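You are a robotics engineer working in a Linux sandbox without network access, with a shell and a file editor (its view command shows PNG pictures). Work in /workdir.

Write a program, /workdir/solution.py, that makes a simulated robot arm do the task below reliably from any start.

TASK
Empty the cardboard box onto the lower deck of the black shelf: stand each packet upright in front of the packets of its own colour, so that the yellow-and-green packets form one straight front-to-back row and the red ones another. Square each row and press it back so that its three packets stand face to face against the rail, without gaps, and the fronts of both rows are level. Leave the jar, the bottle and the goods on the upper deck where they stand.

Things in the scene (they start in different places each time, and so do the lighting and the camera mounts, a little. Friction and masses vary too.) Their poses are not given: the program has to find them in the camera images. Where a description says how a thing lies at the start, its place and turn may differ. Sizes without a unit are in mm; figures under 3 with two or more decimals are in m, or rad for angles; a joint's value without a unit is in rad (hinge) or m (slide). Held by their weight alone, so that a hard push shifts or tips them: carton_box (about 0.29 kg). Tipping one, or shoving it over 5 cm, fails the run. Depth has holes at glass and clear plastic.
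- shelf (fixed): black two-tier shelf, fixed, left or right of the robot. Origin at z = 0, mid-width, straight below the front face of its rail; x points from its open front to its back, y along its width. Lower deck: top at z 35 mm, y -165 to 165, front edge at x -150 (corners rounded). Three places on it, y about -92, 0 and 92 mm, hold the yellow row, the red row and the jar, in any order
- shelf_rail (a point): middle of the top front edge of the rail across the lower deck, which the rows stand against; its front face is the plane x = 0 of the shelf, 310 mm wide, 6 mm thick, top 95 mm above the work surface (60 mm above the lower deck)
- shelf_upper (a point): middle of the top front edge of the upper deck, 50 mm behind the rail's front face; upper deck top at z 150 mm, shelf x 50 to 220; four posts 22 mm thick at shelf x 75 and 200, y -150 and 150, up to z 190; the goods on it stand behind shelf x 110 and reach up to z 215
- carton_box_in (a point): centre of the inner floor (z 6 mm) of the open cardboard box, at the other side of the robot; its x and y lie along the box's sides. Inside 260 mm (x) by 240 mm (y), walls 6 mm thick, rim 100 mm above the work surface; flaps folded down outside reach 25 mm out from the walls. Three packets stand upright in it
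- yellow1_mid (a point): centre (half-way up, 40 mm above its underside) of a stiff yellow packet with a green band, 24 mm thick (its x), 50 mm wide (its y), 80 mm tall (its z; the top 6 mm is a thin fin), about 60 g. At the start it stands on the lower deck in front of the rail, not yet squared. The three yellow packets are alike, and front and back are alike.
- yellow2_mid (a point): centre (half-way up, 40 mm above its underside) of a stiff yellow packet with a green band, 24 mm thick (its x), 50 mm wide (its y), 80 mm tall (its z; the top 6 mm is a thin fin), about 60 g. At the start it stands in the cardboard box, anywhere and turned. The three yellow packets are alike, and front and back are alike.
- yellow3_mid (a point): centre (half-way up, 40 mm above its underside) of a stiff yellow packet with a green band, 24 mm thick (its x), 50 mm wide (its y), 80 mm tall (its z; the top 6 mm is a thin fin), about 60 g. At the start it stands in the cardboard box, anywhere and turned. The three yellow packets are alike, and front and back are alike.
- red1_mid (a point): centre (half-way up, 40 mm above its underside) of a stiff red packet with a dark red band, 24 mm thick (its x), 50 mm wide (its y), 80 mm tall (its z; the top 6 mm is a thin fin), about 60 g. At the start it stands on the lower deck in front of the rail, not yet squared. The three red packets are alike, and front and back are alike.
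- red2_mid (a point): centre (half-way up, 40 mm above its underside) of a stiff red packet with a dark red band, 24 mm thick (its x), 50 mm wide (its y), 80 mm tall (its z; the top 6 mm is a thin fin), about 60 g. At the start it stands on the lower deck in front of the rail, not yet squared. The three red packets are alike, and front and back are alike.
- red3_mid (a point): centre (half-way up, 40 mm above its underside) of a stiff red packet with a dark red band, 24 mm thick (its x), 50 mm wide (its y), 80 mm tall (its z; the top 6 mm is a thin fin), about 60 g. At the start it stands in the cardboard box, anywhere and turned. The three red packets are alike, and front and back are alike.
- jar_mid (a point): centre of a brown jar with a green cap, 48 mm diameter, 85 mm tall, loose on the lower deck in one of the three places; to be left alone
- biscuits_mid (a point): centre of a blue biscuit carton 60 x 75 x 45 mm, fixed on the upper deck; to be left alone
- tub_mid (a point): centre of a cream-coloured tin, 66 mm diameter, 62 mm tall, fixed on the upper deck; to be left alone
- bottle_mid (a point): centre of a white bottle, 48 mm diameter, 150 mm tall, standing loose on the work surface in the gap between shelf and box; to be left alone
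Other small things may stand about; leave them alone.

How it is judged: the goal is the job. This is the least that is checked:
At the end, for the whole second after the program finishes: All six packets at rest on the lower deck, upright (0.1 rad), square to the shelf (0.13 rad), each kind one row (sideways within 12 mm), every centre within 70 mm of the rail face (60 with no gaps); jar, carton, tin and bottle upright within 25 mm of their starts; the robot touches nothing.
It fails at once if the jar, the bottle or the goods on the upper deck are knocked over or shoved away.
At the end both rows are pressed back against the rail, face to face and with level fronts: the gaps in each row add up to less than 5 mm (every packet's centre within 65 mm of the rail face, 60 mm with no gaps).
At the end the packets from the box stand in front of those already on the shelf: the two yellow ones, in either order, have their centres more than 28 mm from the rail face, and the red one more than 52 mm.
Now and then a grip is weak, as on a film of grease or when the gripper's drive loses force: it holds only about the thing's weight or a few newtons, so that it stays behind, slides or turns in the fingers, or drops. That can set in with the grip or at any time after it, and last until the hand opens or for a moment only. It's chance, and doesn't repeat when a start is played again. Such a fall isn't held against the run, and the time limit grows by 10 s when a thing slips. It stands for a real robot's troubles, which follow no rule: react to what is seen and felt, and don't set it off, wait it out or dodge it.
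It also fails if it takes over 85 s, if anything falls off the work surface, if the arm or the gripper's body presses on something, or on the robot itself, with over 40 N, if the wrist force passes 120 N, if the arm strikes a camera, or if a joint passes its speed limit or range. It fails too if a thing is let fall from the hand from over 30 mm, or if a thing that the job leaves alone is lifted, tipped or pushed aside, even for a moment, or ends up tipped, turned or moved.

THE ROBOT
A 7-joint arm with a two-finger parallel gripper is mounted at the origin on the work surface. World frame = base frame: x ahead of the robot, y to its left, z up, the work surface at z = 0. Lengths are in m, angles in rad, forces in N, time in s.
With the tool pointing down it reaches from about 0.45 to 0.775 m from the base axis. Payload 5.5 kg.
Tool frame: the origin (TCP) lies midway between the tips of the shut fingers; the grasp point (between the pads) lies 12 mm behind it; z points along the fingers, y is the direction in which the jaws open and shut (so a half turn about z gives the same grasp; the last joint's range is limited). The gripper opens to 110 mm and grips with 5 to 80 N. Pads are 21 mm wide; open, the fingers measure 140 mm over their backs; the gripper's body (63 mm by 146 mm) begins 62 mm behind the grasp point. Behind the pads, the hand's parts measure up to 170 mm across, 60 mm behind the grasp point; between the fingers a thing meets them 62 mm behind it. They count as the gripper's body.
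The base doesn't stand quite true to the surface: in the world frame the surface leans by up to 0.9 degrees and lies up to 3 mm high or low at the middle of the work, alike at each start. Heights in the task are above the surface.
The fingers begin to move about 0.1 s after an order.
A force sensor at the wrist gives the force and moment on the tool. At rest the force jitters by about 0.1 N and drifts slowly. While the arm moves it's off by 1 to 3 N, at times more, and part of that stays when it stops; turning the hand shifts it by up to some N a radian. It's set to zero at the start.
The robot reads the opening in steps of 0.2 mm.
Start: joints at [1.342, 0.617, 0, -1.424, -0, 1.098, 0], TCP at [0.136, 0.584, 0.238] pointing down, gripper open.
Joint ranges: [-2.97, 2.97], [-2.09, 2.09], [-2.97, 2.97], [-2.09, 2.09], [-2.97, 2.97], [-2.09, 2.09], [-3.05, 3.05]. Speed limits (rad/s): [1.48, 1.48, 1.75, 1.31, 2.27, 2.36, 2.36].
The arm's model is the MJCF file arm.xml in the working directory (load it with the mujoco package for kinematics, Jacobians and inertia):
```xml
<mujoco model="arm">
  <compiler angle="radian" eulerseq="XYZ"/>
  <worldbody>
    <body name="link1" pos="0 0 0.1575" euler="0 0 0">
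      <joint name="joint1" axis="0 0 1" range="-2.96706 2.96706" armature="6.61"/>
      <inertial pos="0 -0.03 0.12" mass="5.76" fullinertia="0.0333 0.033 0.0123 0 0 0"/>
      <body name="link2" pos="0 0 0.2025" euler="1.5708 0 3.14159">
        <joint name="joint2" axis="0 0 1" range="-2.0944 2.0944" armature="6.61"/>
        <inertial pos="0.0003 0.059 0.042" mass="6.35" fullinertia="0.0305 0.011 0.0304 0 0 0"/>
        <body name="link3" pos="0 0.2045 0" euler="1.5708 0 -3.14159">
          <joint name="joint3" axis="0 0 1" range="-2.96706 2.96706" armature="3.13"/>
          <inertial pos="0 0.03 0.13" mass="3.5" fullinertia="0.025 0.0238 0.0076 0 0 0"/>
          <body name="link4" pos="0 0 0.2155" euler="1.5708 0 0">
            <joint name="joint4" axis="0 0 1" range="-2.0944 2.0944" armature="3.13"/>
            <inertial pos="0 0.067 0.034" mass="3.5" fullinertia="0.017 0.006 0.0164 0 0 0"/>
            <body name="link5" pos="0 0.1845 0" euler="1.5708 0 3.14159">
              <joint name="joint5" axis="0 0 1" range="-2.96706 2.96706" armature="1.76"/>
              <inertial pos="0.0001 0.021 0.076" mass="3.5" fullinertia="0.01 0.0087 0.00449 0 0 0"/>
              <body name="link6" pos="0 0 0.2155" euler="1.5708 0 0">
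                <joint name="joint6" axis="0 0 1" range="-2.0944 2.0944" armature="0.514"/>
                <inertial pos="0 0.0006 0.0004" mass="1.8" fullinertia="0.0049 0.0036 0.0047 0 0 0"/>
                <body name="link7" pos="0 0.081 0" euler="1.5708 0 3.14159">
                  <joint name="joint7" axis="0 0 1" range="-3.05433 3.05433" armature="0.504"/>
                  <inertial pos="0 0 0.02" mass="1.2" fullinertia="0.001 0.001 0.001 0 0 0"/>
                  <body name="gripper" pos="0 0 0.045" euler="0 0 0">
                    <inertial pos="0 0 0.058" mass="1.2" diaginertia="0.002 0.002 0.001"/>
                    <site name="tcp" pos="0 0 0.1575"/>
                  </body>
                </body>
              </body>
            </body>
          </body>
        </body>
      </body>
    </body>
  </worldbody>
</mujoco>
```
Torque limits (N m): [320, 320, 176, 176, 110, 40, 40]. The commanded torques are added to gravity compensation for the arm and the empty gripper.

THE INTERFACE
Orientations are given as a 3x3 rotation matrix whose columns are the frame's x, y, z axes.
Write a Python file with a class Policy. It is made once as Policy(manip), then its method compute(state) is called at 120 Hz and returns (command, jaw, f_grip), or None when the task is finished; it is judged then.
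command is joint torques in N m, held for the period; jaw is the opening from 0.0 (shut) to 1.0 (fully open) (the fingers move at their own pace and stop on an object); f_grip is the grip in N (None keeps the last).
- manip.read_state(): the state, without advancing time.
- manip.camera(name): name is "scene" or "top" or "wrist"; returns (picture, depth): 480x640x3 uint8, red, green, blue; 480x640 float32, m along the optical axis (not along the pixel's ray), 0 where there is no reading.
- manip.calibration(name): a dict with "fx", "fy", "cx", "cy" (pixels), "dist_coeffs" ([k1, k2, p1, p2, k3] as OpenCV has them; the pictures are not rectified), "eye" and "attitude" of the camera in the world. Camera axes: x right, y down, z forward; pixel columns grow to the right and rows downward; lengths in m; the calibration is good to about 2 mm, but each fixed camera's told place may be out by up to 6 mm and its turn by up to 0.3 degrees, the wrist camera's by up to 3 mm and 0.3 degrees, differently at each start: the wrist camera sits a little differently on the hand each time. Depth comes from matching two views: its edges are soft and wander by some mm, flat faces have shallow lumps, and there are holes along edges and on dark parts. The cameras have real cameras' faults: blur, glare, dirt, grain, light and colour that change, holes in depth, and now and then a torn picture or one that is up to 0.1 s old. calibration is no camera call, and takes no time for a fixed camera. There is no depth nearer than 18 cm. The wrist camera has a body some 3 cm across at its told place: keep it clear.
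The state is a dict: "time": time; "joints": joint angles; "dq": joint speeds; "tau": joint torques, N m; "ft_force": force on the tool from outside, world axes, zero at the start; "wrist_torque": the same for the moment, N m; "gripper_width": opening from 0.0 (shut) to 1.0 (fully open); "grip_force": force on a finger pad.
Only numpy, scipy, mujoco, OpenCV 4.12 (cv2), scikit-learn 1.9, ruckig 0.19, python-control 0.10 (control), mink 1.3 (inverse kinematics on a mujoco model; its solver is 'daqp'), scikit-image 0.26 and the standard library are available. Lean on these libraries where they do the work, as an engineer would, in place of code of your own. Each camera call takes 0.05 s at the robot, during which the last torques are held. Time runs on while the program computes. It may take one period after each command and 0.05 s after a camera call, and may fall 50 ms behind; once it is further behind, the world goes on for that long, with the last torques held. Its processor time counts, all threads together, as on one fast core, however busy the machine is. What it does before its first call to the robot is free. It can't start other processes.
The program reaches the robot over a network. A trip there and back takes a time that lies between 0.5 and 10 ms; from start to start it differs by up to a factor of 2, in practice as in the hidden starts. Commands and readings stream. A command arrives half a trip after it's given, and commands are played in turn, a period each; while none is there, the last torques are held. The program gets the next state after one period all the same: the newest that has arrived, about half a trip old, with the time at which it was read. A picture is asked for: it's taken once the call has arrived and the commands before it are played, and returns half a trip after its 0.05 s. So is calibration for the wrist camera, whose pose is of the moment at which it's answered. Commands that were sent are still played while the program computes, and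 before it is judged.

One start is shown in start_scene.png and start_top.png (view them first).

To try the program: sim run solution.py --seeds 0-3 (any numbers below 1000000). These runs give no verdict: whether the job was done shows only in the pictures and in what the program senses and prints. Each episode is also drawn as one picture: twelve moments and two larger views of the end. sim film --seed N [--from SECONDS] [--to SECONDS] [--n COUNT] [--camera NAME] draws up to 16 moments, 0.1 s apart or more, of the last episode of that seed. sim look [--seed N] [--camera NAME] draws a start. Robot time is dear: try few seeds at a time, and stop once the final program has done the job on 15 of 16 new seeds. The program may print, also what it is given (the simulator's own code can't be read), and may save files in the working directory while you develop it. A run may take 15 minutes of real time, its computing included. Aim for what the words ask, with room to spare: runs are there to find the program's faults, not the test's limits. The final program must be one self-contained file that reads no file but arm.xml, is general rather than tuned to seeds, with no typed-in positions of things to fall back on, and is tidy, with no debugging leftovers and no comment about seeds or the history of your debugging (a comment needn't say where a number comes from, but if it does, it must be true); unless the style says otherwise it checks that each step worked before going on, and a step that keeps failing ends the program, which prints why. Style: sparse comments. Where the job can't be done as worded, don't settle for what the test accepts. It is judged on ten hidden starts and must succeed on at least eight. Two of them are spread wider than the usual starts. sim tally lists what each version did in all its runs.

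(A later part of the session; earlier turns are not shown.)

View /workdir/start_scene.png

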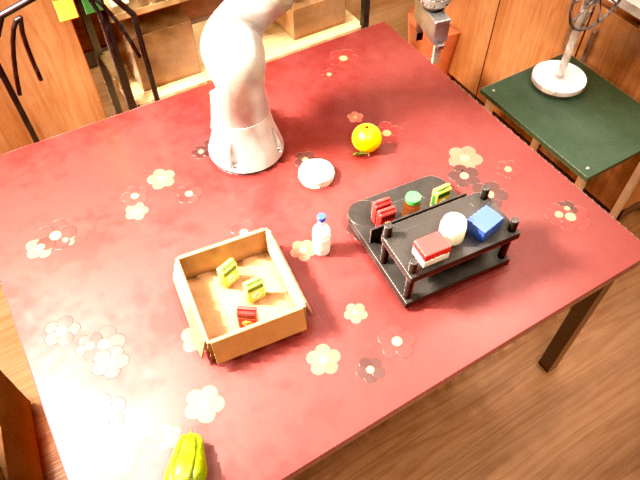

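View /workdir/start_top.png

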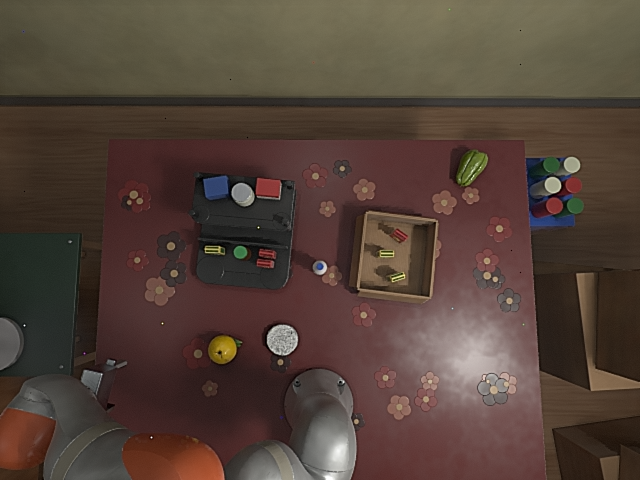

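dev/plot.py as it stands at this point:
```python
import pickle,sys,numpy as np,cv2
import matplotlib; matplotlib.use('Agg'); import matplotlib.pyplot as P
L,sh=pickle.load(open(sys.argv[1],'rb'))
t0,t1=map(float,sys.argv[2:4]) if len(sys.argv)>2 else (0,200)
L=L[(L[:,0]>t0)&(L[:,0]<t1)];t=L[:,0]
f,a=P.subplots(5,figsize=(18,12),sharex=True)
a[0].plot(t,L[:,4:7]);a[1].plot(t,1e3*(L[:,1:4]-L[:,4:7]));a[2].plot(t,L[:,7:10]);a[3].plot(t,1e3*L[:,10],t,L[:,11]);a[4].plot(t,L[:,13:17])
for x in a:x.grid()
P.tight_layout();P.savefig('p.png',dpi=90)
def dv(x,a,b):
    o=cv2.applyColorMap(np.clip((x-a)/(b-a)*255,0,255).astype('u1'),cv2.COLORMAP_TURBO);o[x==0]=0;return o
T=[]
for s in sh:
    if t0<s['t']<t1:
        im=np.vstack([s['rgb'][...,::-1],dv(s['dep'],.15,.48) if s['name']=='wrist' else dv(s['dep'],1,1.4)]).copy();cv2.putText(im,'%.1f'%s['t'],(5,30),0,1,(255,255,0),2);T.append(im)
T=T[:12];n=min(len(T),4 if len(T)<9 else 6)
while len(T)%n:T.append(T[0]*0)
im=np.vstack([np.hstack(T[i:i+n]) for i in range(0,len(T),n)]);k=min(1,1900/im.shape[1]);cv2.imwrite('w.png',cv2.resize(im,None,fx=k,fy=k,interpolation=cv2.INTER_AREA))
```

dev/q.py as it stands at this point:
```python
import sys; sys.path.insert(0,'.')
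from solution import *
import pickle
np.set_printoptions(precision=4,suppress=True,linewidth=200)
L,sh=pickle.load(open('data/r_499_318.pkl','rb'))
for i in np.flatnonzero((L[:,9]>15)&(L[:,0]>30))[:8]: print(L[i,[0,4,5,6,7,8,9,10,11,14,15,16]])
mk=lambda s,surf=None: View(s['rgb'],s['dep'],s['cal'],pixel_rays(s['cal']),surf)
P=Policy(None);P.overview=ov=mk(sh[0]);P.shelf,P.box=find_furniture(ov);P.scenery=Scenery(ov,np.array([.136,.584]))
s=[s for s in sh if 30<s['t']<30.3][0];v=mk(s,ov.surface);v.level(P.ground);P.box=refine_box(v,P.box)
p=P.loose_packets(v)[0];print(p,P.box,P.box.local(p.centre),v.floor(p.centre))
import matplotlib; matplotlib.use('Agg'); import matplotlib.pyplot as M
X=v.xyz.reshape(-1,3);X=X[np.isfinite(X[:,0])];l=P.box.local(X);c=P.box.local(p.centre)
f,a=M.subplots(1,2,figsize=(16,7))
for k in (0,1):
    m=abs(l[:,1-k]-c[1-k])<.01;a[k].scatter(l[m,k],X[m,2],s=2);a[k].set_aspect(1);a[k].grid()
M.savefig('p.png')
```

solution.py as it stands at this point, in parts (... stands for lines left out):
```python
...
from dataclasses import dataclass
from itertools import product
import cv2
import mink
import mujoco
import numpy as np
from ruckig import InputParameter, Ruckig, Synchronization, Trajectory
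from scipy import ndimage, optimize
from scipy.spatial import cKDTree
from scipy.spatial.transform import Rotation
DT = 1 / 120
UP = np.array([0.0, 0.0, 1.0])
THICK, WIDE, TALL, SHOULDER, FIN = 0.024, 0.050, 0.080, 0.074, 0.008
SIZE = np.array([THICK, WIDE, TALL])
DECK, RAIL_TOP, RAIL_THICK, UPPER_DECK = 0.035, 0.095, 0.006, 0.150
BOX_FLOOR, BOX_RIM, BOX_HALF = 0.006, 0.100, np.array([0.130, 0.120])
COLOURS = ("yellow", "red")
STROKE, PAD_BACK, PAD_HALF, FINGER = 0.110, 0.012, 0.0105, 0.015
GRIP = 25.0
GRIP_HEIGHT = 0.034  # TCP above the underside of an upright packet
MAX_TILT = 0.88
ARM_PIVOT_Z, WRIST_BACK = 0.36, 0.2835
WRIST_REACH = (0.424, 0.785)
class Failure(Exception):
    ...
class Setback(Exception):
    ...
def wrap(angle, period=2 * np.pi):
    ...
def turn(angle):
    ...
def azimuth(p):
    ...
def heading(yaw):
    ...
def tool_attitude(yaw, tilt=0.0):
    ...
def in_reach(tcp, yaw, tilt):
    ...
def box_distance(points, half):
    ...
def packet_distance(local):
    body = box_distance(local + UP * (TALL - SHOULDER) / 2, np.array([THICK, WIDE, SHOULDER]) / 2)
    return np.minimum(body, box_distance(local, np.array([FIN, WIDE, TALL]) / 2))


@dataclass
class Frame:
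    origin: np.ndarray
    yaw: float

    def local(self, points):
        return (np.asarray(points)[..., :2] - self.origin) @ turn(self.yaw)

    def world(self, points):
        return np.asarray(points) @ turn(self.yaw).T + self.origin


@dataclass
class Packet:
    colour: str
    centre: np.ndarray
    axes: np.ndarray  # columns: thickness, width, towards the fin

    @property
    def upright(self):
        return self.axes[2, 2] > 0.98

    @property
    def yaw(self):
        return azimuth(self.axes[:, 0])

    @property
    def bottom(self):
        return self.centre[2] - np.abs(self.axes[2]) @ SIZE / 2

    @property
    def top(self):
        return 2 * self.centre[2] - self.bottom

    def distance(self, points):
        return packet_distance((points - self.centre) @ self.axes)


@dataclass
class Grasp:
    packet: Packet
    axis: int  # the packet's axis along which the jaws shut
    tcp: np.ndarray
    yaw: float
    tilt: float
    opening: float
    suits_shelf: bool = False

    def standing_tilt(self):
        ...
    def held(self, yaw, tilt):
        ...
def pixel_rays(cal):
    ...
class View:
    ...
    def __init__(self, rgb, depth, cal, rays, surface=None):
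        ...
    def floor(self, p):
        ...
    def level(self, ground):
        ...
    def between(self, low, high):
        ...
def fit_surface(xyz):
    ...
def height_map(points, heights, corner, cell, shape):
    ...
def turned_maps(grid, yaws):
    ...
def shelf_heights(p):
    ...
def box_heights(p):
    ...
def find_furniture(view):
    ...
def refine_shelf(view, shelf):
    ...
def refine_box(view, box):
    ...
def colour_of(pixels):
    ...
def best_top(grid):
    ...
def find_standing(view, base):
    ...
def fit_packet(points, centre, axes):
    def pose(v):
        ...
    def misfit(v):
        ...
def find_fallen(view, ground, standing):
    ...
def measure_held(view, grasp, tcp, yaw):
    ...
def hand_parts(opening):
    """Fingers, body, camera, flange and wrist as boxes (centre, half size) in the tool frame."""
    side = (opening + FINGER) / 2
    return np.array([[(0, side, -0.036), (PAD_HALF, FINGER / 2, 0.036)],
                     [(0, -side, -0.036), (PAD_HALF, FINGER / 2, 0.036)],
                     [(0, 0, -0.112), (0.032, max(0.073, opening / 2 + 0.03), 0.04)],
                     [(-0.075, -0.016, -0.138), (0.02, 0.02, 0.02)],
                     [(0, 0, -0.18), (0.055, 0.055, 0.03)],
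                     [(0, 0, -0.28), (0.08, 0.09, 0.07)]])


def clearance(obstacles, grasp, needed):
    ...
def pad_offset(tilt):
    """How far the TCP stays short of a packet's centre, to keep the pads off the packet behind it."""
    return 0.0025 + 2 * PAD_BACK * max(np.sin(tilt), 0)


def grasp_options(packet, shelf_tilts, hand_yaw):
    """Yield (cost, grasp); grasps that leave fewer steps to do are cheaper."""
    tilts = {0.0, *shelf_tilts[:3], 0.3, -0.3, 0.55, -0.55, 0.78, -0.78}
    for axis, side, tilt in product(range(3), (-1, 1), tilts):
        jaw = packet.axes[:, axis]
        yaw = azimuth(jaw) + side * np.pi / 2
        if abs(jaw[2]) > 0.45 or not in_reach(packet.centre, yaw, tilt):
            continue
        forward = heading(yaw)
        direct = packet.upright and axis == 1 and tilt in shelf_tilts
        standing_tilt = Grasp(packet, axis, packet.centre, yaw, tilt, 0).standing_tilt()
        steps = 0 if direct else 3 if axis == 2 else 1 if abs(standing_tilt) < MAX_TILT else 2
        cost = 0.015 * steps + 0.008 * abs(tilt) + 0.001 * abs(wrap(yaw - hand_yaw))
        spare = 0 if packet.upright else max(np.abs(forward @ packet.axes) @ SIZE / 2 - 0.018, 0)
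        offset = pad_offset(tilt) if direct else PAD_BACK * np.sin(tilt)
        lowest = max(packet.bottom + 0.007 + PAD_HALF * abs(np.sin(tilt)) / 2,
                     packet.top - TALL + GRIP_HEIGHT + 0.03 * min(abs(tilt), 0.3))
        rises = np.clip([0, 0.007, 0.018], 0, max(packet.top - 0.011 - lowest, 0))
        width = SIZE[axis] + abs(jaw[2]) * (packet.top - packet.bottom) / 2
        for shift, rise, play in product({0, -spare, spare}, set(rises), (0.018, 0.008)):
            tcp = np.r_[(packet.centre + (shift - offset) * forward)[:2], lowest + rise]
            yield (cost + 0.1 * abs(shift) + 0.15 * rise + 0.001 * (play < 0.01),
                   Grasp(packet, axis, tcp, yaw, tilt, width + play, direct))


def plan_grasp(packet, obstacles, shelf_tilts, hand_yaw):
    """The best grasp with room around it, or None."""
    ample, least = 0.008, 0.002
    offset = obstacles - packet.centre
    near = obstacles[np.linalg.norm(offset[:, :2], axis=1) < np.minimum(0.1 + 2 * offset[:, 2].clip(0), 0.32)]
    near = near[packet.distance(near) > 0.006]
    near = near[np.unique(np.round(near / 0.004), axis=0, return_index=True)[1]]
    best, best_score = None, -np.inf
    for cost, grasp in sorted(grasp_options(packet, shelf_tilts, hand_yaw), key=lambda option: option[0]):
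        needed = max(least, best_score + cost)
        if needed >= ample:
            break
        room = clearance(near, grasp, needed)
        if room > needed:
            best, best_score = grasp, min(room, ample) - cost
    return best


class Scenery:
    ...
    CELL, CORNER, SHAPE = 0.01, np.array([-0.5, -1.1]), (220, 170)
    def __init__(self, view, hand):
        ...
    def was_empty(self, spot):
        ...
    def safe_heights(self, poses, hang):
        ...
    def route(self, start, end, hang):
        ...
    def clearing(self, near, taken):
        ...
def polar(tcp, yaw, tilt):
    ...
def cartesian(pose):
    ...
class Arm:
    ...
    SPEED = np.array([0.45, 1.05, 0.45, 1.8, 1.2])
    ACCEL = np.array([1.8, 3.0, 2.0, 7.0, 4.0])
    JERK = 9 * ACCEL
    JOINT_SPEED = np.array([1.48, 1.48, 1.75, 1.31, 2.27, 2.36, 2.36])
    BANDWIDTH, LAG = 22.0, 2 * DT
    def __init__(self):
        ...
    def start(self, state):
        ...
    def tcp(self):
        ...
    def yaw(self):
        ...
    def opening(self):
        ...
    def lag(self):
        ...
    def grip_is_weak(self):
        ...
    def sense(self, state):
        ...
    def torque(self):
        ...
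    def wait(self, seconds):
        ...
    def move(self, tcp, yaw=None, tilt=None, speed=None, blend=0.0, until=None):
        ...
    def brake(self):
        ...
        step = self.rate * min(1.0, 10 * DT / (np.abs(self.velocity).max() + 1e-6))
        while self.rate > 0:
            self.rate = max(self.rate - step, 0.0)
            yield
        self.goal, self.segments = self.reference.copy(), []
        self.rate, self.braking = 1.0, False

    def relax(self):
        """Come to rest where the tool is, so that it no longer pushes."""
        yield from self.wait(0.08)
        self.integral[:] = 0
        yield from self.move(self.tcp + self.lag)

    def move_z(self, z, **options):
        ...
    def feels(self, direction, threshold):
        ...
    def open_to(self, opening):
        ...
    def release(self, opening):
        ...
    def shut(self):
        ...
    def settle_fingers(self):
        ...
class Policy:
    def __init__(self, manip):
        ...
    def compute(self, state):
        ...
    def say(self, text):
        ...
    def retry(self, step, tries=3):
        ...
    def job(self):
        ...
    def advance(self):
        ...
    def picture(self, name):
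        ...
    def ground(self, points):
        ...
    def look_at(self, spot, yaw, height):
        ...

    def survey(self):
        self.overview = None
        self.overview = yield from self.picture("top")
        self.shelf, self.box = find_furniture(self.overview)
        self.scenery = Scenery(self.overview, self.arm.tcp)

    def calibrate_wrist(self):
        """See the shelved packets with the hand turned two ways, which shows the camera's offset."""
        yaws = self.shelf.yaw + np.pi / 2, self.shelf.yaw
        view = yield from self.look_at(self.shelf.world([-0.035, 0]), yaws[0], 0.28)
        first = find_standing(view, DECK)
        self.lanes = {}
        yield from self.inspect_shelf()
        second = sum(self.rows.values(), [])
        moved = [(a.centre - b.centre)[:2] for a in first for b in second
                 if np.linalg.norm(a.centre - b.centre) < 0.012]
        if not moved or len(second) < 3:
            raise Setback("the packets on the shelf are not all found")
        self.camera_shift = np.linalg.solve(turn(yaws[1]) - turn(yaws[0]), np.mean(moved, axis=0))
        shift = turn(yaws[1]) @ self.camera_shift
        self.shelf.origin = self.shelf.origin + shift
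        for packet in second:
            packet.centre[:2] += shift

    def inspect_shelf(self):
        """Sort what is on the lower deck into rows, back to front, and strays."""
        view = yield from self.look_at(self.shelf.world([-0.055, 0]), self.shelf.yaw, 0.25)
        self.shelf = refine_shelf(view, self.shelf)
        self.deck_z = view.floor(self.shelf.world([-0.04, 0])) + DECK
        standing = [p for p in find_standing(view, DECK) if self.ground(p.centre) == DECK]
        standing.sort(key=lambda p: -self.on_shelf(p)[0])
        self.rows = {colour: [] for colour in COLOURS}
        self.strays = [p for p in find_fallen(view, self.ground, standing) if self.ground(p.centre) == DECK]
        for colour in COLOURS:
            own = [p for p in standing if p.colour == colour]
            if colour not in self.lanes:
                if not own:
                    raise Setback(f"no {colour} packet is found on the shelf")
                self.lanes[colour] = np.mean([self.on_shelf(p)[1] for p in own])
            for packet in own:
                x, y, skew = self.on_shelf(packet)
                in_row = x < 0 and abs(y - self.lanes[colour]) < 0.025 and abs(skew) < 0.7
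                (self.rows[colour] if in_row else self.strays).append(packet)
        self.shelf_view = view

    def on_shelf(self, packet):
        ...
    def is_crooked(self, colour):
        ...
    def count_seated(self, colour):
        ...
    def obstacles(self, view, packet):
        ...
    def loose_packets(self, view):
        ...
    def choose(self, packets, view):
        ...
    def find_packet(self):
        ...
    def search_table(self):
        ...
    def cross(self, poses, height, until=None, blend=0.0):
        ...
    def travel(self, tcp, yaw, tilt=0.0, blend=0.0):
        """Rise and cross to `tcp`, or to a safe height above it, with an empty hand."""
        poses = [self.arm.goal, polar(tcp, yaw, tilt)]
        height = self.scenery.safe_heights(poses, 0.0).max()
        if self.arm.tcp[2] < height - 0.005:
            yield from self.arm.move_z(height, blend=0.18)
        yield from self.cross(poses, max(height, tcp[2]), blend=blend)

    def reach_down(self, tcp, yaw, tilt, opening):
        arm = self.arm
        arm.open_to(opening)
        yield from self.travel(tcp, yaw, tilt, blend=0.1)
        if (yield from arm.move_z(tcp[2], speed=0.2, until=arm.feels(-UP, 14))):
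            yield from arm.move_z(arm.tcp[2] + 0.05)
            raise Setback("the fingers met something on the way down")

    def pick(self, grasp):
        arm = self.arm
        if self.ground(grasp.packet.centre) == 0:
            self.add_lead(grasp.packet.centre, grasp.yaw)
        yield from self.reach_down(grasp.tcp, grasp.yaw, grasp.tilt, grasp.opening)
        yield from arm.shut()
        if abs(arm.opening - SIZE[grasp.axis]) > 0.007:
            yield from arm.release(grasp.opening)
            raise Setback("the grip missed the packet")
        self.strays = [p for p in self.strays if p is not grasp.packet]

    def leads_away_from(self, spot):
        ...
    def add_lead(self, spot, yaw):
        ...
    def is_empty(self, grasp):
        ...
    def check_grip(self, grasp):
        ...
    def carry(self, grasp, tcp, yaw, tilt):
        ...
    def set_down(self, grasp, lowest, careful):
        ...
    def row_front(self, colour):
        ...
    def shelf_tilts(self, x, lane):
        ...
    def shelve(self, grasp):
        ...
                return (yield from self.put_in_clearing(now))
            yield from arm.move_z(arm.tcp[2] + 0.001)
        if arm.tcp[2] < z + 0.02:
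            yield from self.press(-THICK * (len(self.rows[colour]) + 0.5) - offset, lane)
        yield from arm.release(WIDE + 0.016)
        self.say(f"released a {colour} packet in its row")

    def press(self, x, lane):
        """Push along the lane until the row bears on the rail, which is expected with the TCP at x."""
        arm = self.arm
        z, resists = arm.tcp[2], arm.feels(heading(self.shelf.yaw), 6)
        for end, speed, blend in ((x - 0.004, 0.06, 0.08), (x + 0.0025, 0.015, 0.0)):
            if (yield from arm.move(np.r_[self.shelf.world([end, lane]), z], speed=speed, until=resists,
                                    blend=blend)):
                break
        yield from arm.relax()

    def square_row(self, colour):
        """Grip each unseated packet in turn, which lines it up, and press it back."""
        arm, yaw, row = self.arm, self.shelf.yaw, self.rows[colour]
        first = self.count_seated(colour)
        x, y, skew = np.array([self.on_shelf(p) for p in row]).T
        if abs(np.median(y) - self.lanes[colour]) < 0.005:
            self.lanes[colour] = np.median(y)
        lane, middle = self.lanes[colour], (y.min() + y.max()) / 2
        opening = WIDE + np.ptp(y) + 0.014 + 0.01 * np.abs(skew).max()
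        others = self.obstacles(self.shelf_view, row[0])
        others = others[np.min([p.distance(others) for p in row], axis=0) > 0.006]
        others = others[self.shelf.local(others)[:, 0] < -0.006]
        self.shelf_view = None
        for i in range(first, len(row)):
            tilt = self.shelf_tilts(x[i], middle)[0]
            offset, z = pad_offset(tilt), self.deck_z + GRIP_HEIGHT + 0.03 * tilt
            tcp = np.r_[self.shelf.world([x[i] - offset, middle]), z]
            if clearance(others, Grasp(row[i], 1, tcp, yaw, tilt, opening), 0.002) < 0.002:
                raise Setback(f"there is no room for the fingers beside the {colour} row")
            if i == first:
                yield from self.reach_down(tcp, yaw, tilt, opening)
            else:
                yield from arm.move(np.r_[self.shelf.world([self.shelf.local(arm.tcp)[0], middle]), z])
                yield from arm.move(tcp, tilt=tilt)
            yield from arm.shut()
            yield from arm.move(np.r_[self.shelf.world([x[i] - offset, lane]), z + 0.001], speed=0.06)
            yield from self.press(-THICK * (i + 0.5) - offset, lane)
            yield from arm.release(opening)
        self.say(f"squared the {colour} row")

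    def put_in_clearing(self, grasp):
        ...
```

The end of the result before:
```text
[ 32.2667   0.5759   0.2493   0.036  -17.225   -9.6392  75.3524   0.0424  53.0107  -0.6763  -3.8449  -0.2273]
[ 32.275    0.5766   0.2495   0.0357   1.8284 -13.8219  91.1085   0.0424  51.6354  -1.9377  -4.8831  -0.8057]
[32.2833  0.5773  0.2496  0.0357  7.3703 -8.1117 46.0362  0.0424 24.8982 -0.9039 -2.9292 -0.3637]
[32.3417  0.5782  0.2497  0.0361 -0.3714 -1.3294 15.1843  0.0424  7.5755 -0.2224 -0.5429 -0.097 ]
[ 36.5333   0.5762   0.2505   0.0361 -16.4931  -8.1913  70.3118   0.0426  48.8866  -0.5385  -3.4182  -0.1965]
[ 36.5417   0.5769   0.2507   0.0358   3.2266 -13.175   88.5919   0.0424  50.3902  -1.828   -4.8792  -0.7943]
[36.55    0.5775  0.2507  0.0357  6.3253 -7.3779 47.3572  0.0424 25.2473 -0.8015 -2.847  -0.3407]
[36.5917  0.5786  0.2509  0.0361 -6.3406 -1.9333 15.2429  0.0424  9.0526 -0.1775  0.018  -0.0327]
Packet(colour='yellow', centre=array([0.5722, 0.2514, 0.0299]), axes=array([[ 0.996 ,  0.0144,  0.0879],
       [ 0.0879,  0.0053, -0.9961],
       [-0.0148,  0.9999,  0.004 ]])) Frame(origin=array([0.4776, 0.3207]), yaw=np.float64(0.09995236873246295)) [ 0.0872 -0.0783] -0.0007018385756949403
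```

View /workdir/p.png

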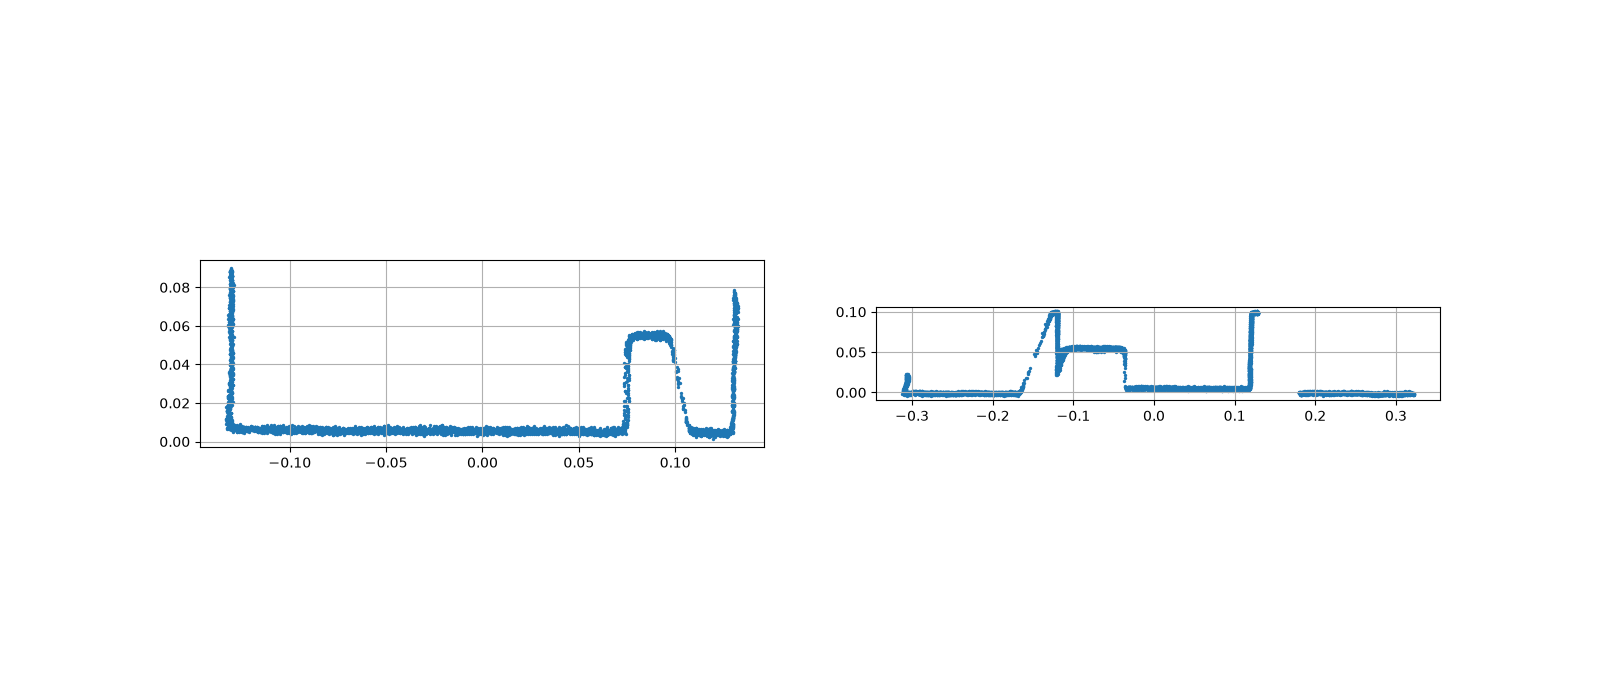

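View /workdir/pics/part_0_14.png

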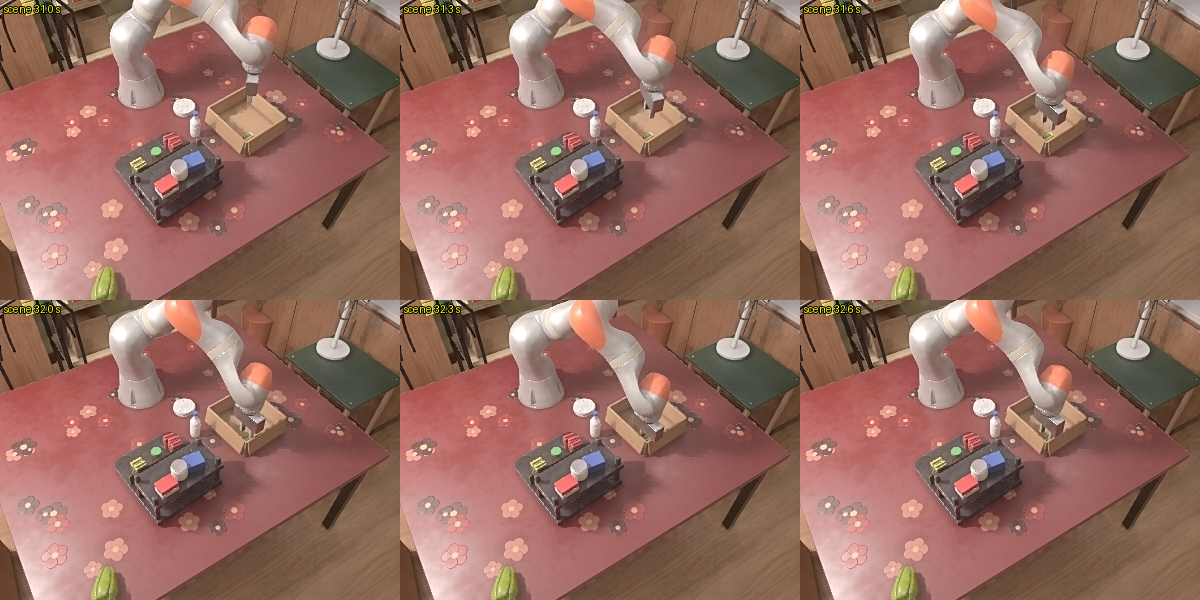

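```bash
cd /workdir; python dev/plot.py data/r_529_239.pkl 37.5 50; cat > dev/q.py <<'EOF'
import sys; sys.path.insert(0,'.')
from solution import *
import pickle,glob
np.set_printoptions(precision=1,suppress=True,linewidth=200)
R={}
def mk(s,surf=None):
    if s['name'] not in R: R[s['name']]=pixel_rays(s['cal'])
    return View(s['rgb'],s['dep'],s['cal'],R[s['name']],surf)
for f in sorted(glob.glob('data/r_*.pkl')):
    L,sh=pickle.load(open(f,'rb'))
    P=Policy(None);P.overview=ov=mk(sh[0]);P.shelf,P.box=find_furniture(ov)
    A=[]
    for s in sh[1:3]:
        v=mk(s,ov.surface);v.level(P.ground);A.append(find_standing(v,DECK));A.append(v.floor(P.shelf.origin))
    M=np.linalg.inv(turn(sh[2]['yaw'])-turn(sh[1]['yaw']))
    i=[np.searchsorted(L[:,0],s['t'])-1 for s in sh[1:3]]
    d=sh[2]['dep'];z=(d[290:330]==0)
    row=290+np.argmax((d[290:330,360:440]==0).mean(1)>.9);col=np.flatnonzero((d[row+3:row+6]==0).all(0)[:600]&(d[row+3:row+6,1:601]==0).all(0).tolist().__len__().__bool__() if 0 else np.convolve((d[row+4]==0),np.ones(9),'same')>8.5)
    print(f,[(a.colour[0],(1e3*M@(a.centre-b.centre)[:2]).round(1).tolist()) for a in A[0] for b in A[2] if np.linalg.norm(a.centre-b.centre)<.012],'dz %.1f'%(1e3*(A[1]-A[3])),1e3*np.linalg.norm(L[i,1:4]-L[i,4:7],axis=1),row,col[col<560].max(),round(np.linalg.norm(sh[2]['tcp'][:2]),3))
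EOF
python dev/q.py
```

View /workdir/p.png

View /workdir/w.png

```text
data/r_444_-322.pkl [('y', [-0.3, 1.0]), ('r', [0.6, -1.0]), ('r', [0.6, -1.0])] dz -0.3 [0.1 0. ] 306 474 0.486
data/r_462_219.pkl [('y', [-0.5, 0.8]), ('r', [0.5, -1.2])] dz 0.2 [0.1 0. ] 303 473 0.466
data/r_468_199.pkl [('r', [-1.5, 2.0]), ('r', [-1.5, 2.1]), ('y', [-0.5, 1.8])] dz -0.2 [0.1 0. ] 303 480 0.518
data/r_478_-356.pkl [('r', [-3.4, 2.7]), ('r', [-3.5, 1.7]), ('y', [-3.5, 1.7])] dz 0.1 [0.1 0. ] 296 477 0.422
data/r_483_-248.pkl [('r', [2.2, 2.5]), ('r', [1.8, 2.1])] dz -0.5 [0.1 0. ] 308 476 0.455
data/r_484_-183.pkl [('r', [-0.5, 0.6]), ('r', [-0.7, 1.5]), ('y', [-0.1, 1.1])] dz -0.1 [0.1 0. ] 305 480 0.531
data/r_499_318.pkl [('y', [-0.4, 1.0]), ('r', [6.0, -4.4]), ('r', [4.5, -3.9])] dz 0.2 [0.1 0. ] 306 477 0.43
data/r_529_239.pkl [('r', [-1.3, 3.4]), ('r', [-1.8, 2.9]), ('y', [-0.7, 2.8])] dz -0.1 [0.1 0. ] 304 481 0.497
data/r_556_-268.pkl [('y', [-1.5, -2.6]), ('r', [-0.9, -2.0]), ('r', [-1.0, -2.0])] dz 0.2 [0.1 0. ] 304 470 0.633
data/r_556_310.pkl [('y', [-1.2, 0.9]), ('r', [5.3, -5.6]), ('r', [0.5, -0.4])] dz 0.1 [0.1 0. ] 304 478 0.57
data/r_557_-260.pkl [('r', [-1.2, 1.0]), ('r', [-1.1, -0.0]), ('y', [-1.7, 1.4])] dz -0.0 [0.1 0. ] 298 474 0.537
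data/r_557_-261.pkl [('r', [-1.3, -0.1]), ('r', [-1.4, 0.9]), ('y', [-1.0, 0.3])] dz -0.0 [0.1 0. ] 298 473 0.537
data/r_561_-212.pkl [('r', [1.0, 1.4]), ('r', [-0.1, 2.4]), ('y', [1.6, 1.0])] dz -0.1 [0.1 0. ] 308 475 0.596
data/r_575_-265.pkl [('y', [0.4, -1.1]), ('r', [0.9, -2.5]), ('r', [1.4, -3.0])] dz 0.5 [0.1 0. ] 305 468 0.562
data/r_592_-243.pkl [('y', [0.7, 1.2]), ('r', [0.1, 1.6]), ('y', [0.2, 0.6])] dz 0.5 [0.1 0. ] 308 480 0.587
data/r_603_315.pkl [('y', [-1.1, -0.4]), ('r', [-2.0, -0.4]), ('r', [-1.4, 0.1])] dz 0.7 [0.1 0. ] 302 477 0.543
data/r_626_203.pkl [('y', [0.0, -1.0]), ('r', [0.9, -1.0]), ('r', [0.6, -1.6])] dz 0.3 [0.1 0. ] 306 471 0.567
```

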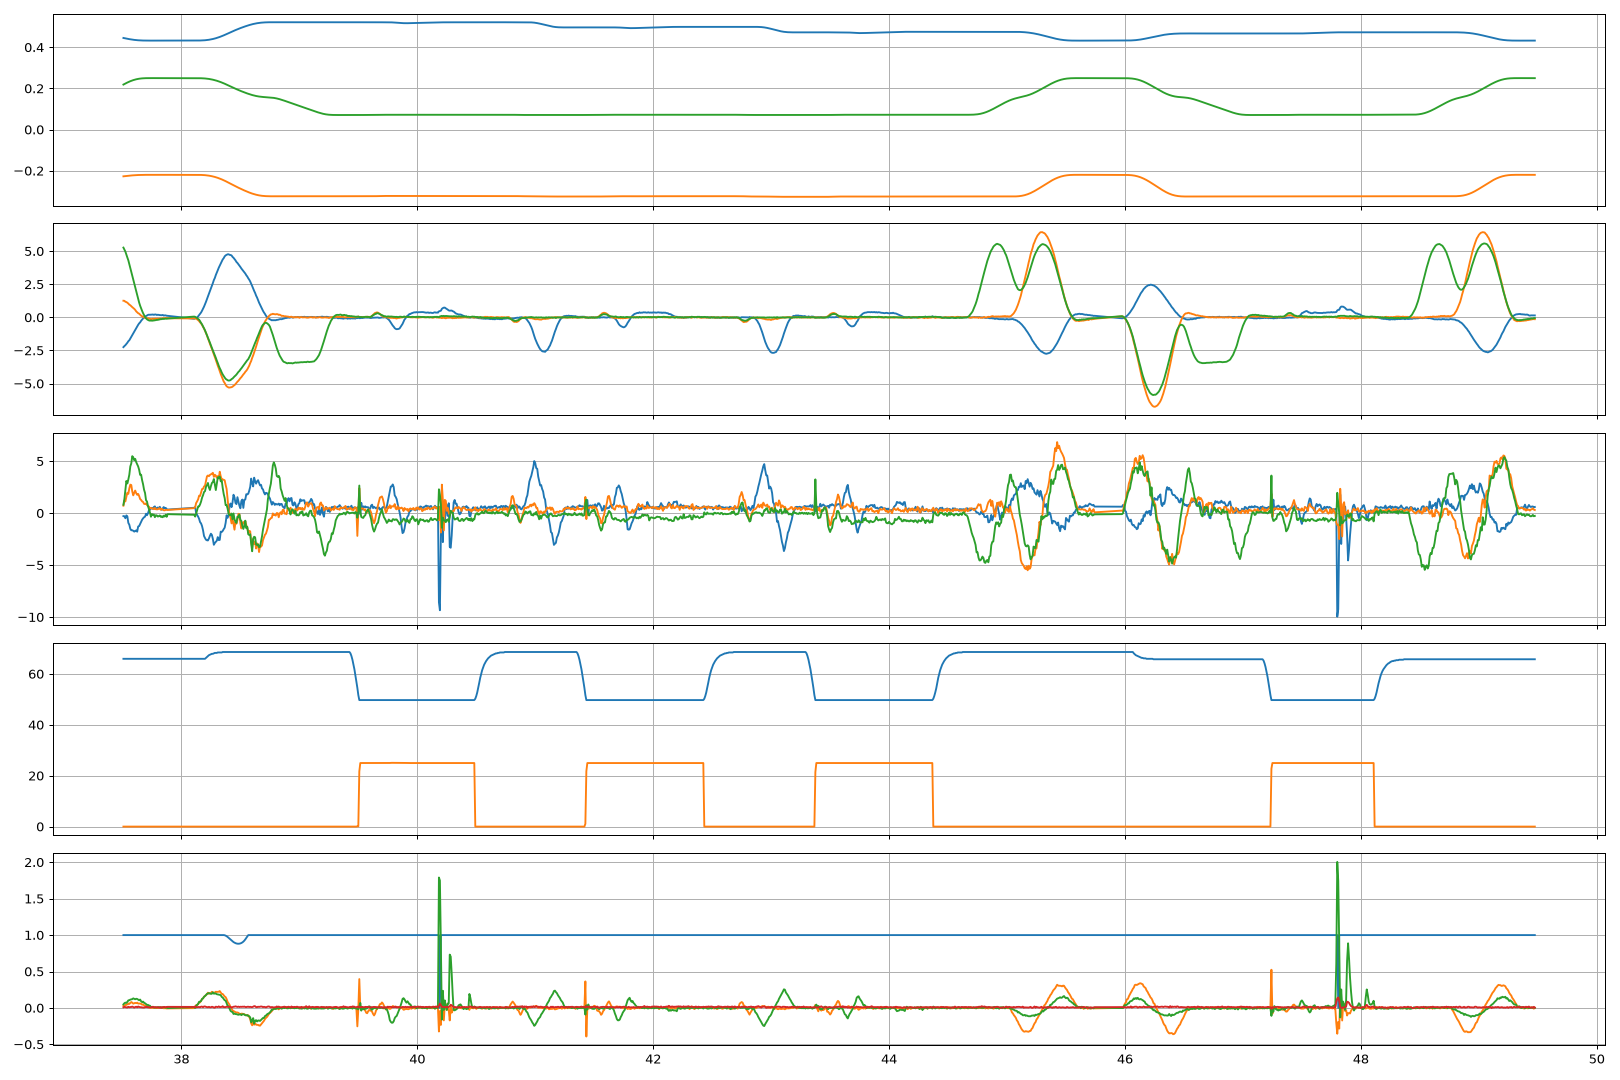

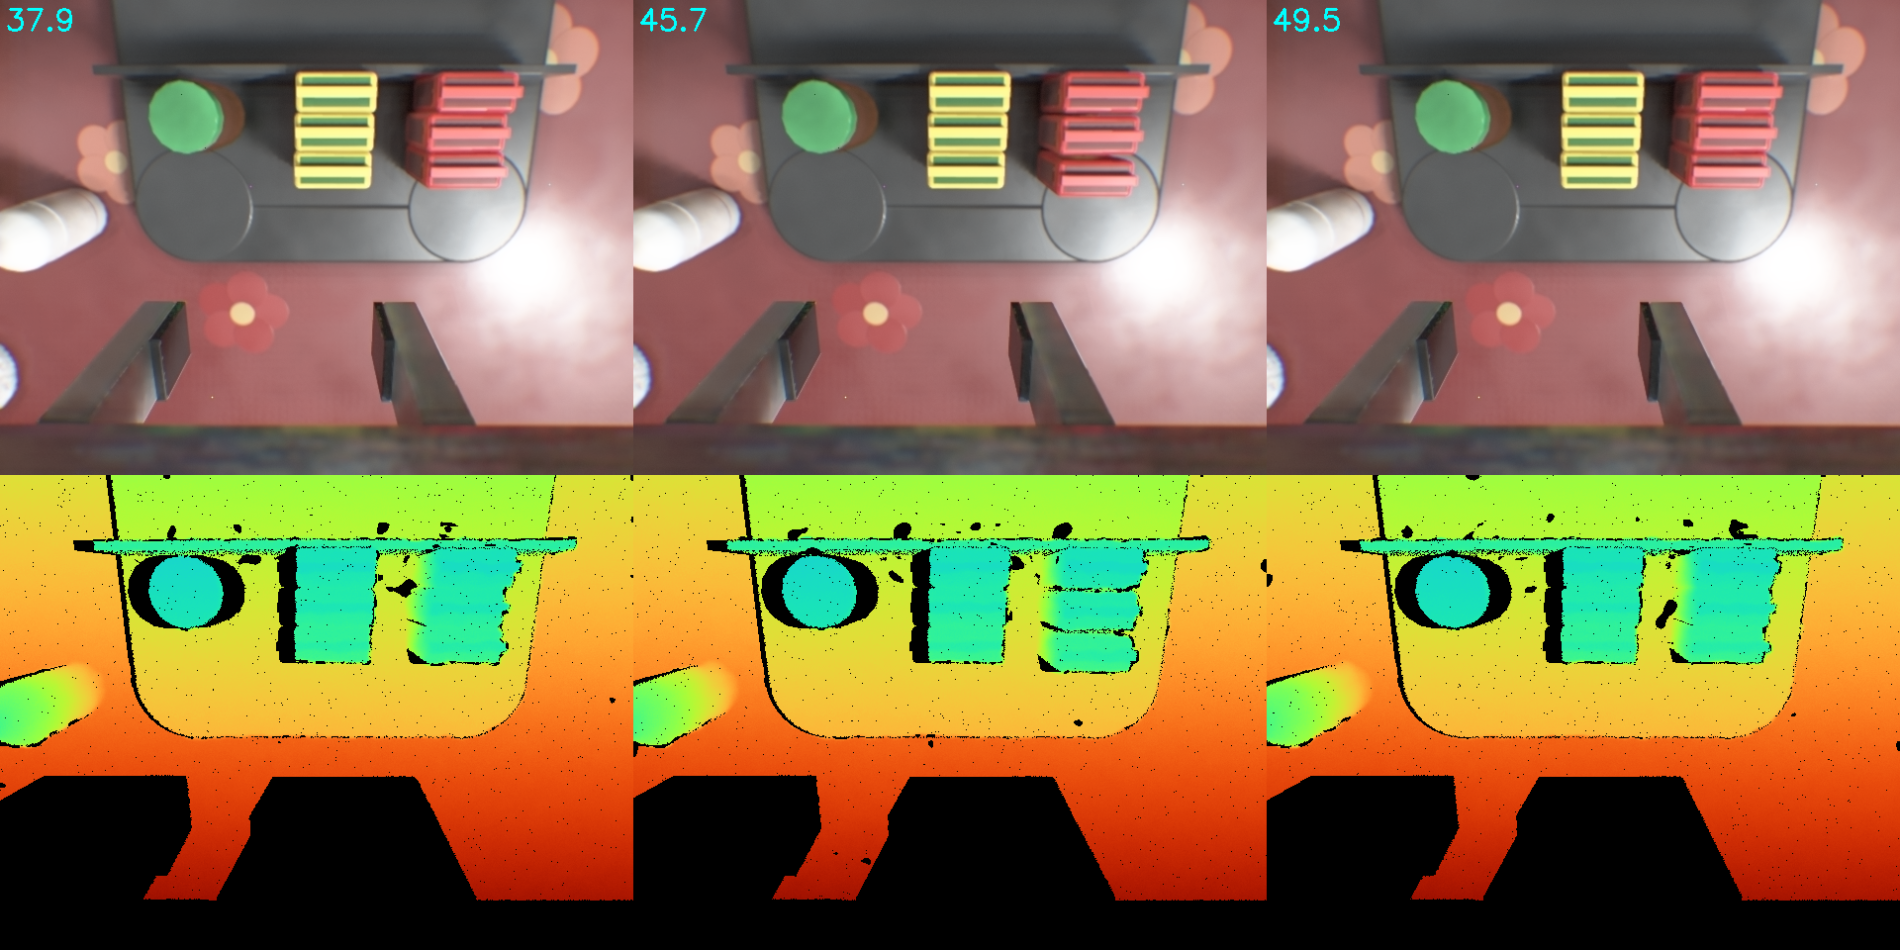

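```bash
cd /workdir; python - <<'EOF'
s=open('solution.py').read()
def rep(a,b):
    global s
    assert s.count(a)==1,a
    s=s.replace(a,b)
def span(a,b,new):
    global s
    i=s.index(a); j=s.index(b,i) if b else len(s)
    s=s[:i]+new+s[j:]
span("    def calibrate_wrist","    def inspect_shelf",'''    def calibrate_wrist(self):
        """See the red packets with the hand turned two ways, which shows the camera's offset."""
        self.lanes = {}
        yield from self.inspect_shelf()
        red, yaw = self.rows["red"], self.arm.yaw
        if sum(map(len, self.rows.values())) < 3 or not red:
            raise Setback("the packets on the shelf are not all found")
        spot = np.mean([p.centre[:2] for p in red], axis=0)
        view = yield from self.look_at(spot, yaw + np.copysign(np.pi / 2, self.box.origin[1]), 0.25)
        moved = [(a.centre - b.centre)[:2] for a in find_standing(view, DECK) for b in red
                 if np.linalg.norm(a.centre - b.centre) < 0.012]
        if not moved or np.ptp(moved, axis=0).max() > 0.004:
            raise Setback("two views of the shelf do not agree")
        self.camera_shift = np.linalg.solve(turn(yaw) - turn(self.arm.yaw), np.mean(moved, axis=0))
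        shift = turn(yaw) @ self.camera_shift
        self.shelf.origin = self.shelf.origin + shift
        for packet in sum(self.rows.values(), self.strays):
            packet.centre[:2] += shift

''')
rep('"""Fingers, body, camera','"""Fingers, their carriers, body, camera')
rep("""                     [(0, 0, -0.112), (0.032, max(0.073, opening / 2 + 0.03), 0.04)],
""","""                     [(0, side + 0.0075, -0.067), (0.015, 0.015, 0.01)],
                     [(0, -side - 0.0075, -0.067), (0.015, 0.015, 0.01)],
                     [(0, 0, -0.112), (0.032, 0.073, 0.04)],
""")
rep("return 0.0025 + 2 *","return 0.0035 + 2 *")
rep("np.clip([0, 0.007, 0.018], 0, max(packet.top - 0.011 - lowest, 0))","np.clip([0, 0.006, 0.012, 0.02, 0.028], 0, max(packet.top - 0.01 - lowest, 0))")
rep("0.15 * rise + 0.001","0.25 * rise + 0.001")
rep("""    suits_shelf: bool = False
""","""    suits_shelf: bool = False
    tight: bool = False
""")
rep("""            best, best_score = grasp, min(room, ample) - cost
""","""            best, best_score = grasp, min(room, ample) - cost
            best.tight = room < ample
""")
span("    def reach_down","    def pick",'''    def reach_down(self, grasp):
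        arm = self.arm
        arm.open_to(grasp.opening)
        yield from self.travel(grasp.tcp, grasp.yaw, grasp.tilt, blend=0.1)
        speed = 0.07 if grasp.tight else 0.2
        if (yield from arm.move_z(grasp.tcp[2], speed=speed, until=arm.feels(-UP, 14))):
            yield from arm.move_z(arm.tcp[2] + 0.003)
            if arm.tcp[2] > grasp.packet.top - 0.009:
                raise Setback("the hand met something on the way down")
            grasp.tcp = arm.tcp

''')
rep("yield from self.reach_down(grasp.tcp, grasp.yaw, grasp.tilt, grasp.opening)","yield from self.reach_down(grasp)")
span("    def press(","    def square_row",'''    def press(self, x, lane):
        """Push along the lane until the row bears on the rail, which is expected with the TCP at x."""
        arm = self.arm
        forward = heading(self.shelf.yaw)
        z, resists = arm.tcp[2], arm.feels(forward, 6)
        for end, speed, blend in ((x - 0.004, 0.06, 0.08), (x + 0.003, 0.015, 0.0)):
            if end > self.shelf.local(arm.tcp)[0] and (yield from arm.move(
                    np.r_[self.shelf.world([end, lane]), z], speed=speed, until=resists, blend=blend)):
                break
        yield from arm.relax(0.0004 * forward)

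''')
rep("def relax(self):","def relax(self, slack=0.0):")
rep("self.move(self.tcp + self.lag)","self.move(self.tcp + self.lag - slack)")
rep("""            if clearance(others, Grasp(row[i], 1, tcp, yaw, tilt, opening), 0.002) < 0.002:
""","""            grasp = Grasp(row[i], 1, tcp, yaw, tilt, opening)
            if clearance(others, grasp, 0.002) < 0.002:
""")
rep("self.reach_down(tcp, yaw, tilt, opening)","self.reach_down(grasp)")
open('solution.py','w').write(s)
EOF
cat > dev/q.py <<'EOF'
import sys; sys.path.insert(0,'.')
import solution as S
from solution import *
import pickle,glob,time
np.set_printoptions(precision=3,suppress=True,linewidth=200)
R={};last=[0]
def mk(s,surf=None):
    if s['name'] not in R: R[s['name']]=pixel_rays(s['cal'])
    return View(s['rgb'],s['dep'],s['cal'],R[s['name']],surf)
def c2(p):
    r,g,b=p.astype(float).T;return '%.2f/%.2f'%(np.median((r-g)/(r+g+1)),np.median(b)/max(np.median(r),np.median(g)))
oc=S.colour_of;C=[]
for f in sorted(glob.glob('data/r_*.pkl')):
    L,sh=pickle.load(open(f,'rb'))
    P=Policy(None);P.overview=ov=mk(sh[0]);P.shelf,P.box=find_furniture(ov);P.scenery=Scenery(ov,np.array([.136,.584]));P.rows={'red':[],'yellow':[]};seen=[];cs=[]
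    for s in sh[1:]:
        z=round(s['tcp'][2],4)
        if s['name']!='wrist' or z not in (.25,.32): continue
        v=mk(s,ov.surface);v.level(P.ground);S.colour_of=c2
        if z==.25: P.shelf=refine_shelf(v,P.shelf)
        elif np.linalg.norm(P.box.local(s['tcp']))<.06: P.box=refine_box(v,P.box)
        st=find_standing(v,DECK if z==.25 else .003);cs+=[float(p.colour.split('/')[0]) for p in st]
        for p in find_fallen(v,P.ground,st):
            if any(np.linalg.norm(p.centre-q)<.005 for q in seen): continue
            seen.append(p.centre);t=time.time();g=plan_grasp(p,P.obstacles(v,p),[0.,.08,.16,.24,.3,.36],0.)
            print('  ',round(s['t'],1),p.colour,p.centre,p.axes[:,2],P.ground(p.centre),P.scenery.was_empty(p.centre),g and (g.axis,g.tcp,g.tilt,round(g.opening,3),g.tight),'%.2fs'%(time.time()-t))
    cs=np.array(cs);print(f,cs[cs<.12].max(),cs[cs>=.12].min())
EOF
OMP_NUM_THREADS=1 python dev/q.py
```

```text
   12.0 -0.09/0.76 [ 0.46  -0.029  0.027] [-0.166 -0.986  0.001] 0.0 True (0, array([ 0.461, -0.021,  0.028]), -0.78, np.float64(0.043), np.False_) 0.05s
   12.0 -0.27/0.67 [0.408 0.304 0.085] [-0.002  0.011  1.   ] 0.035 False (1, array([0.406, 0.297, 0.104]), 0.16, np.float64(0.068), np.False_) 0.06s
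data/r_444_-322.pkl -0.02 0.28
data/r_462_219.pkl -0.04 0.2
   12.9 0.25/0.54 [ 0.31  -0.06   0.012] [ 0.614 -0.789  0.005] 0.0 True None 0.06s
data/r_468_199.pkl 0.01 0.17
data/r_478_-356.pkl 0.04 0.32
   10.2 0.29/0.51 [0.345 0.152 0.047] [-0.778  0.628  0.003] 0.035 False None 0.14s
   21.1 0.01/0.35 [0.207 0.335 0.046] [0.454 0.031 0.89 ] 0.0 False (1, array([0.204, 0.335, 0.051]), 0.3, np.float64(0.07), np.False_) 0.01s
   24.1 0.26/0.53 [ 0.088 -0.47   0.016] [ 0.98   0.197 -0.018] 0.0 True (1, array([ 0.08 , -0.472,  0.014]), 0.78, np.float64(0.068), np.False_) 0.01s
   42.2 0.02/0.31 [0.204 0.339 0.049] [0.643 0.21  0.736] 0.0 False (1, array([0.202, 0.339, 0.05 ]), 0.16, np.float64(0.075), np.False_) 0.01s
data/r_483_-248.pkl -0.02 0.28
   3.4 0.00/0.35 [0.207 0.341 0.05 ] [0.461 0.461 0.758] 0.0 False (1, array([0.205, 0.341, 0.054]), 0.16, np.float64(0.082), np.False_) 0.01s
data/r_484_-183.pkl -0.01 0.22
   19.7 -0.08/0.67 [0.572 0.252 0.03 ] [ 0.086 -0.996 -0.   ] 0.006 True None 0.34s
data/r_499_318.pkl 0.0 0.35
data/r_529_239.pkl -0.02 0.19
   14.5 -0.07/0.71 [ 0.454 -0.238  0.035] [-0.962 -0.274  0.009] 0.006 True (0, array([ 0.474, -0.232,  0.029]), 0.08, np.float64(0.042), np.False_) 0.05s
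   41.5 -0.08/0.78 [ 0.165 -0.447  0.031] [-0.93  -0.366  0.008] 0.0 True (0, array([ 0.173, -0.444,  0.02 ]), -0.78, np.float64(0.043), np.False_) 0.01s
data/r_556_-268.pkl -0.02 0.2
data/r_556_310.pkl 0.0 0.33
data/r_557_-260.pkl -0.02 0.24
data/r_557_-261.pkl -0.02 0.24
data/r_561_-212.pkl -0.02 0.22
   9.7 0.00/0.75 [0.489 0.235 0.045] [-0.528  0.849 -0.001] 0.035 False (1, array([0.477, 0.253, 0.048]), 0.08, np.float64(0.058), np.True_) 0.33s
   22.6 0.00/0.69 [ 0.167 -0.45   0.016] [ 0.924  0.382 -0.002] 0.0 True (1, array([ 0.159, -0.453,  0.014]), 0.78, np.float64(0.068), np.False_) 0.02s
data/r_575_-265.pkl -0.03 0.28
data/r_592_-243.pkl -0.01 0.14
   20.3 -0.12/0.58 [0.441 0.262 0.051] [-0.433 -0.676  0.597] 0.006 True (0, array([0.456, 0.287, 0.052]), 0.08, np.float64(0.034), np.True_) 0.02s
   20.3 0.09/0.23 [0.216 0.348 0.043] [0.318 0.019 0.948] 0.0 False (0, array([0.213, 0.355, 0.07 ]), -0.3, np.float64(0.055), np.False_) 0.03s
   37.2 -0.10/0.59 [0.433 0.254 0.032] [-0.599 -0.801  0.015] 0.006 True (2, array([0.433, 0.254, 0.033]), 0.0, np.float64(0.098), np.True_) 0.11s
data/r_603_315.pkl -0.02 0.3
data/r_626_203.pkl -0.04 0.22
```

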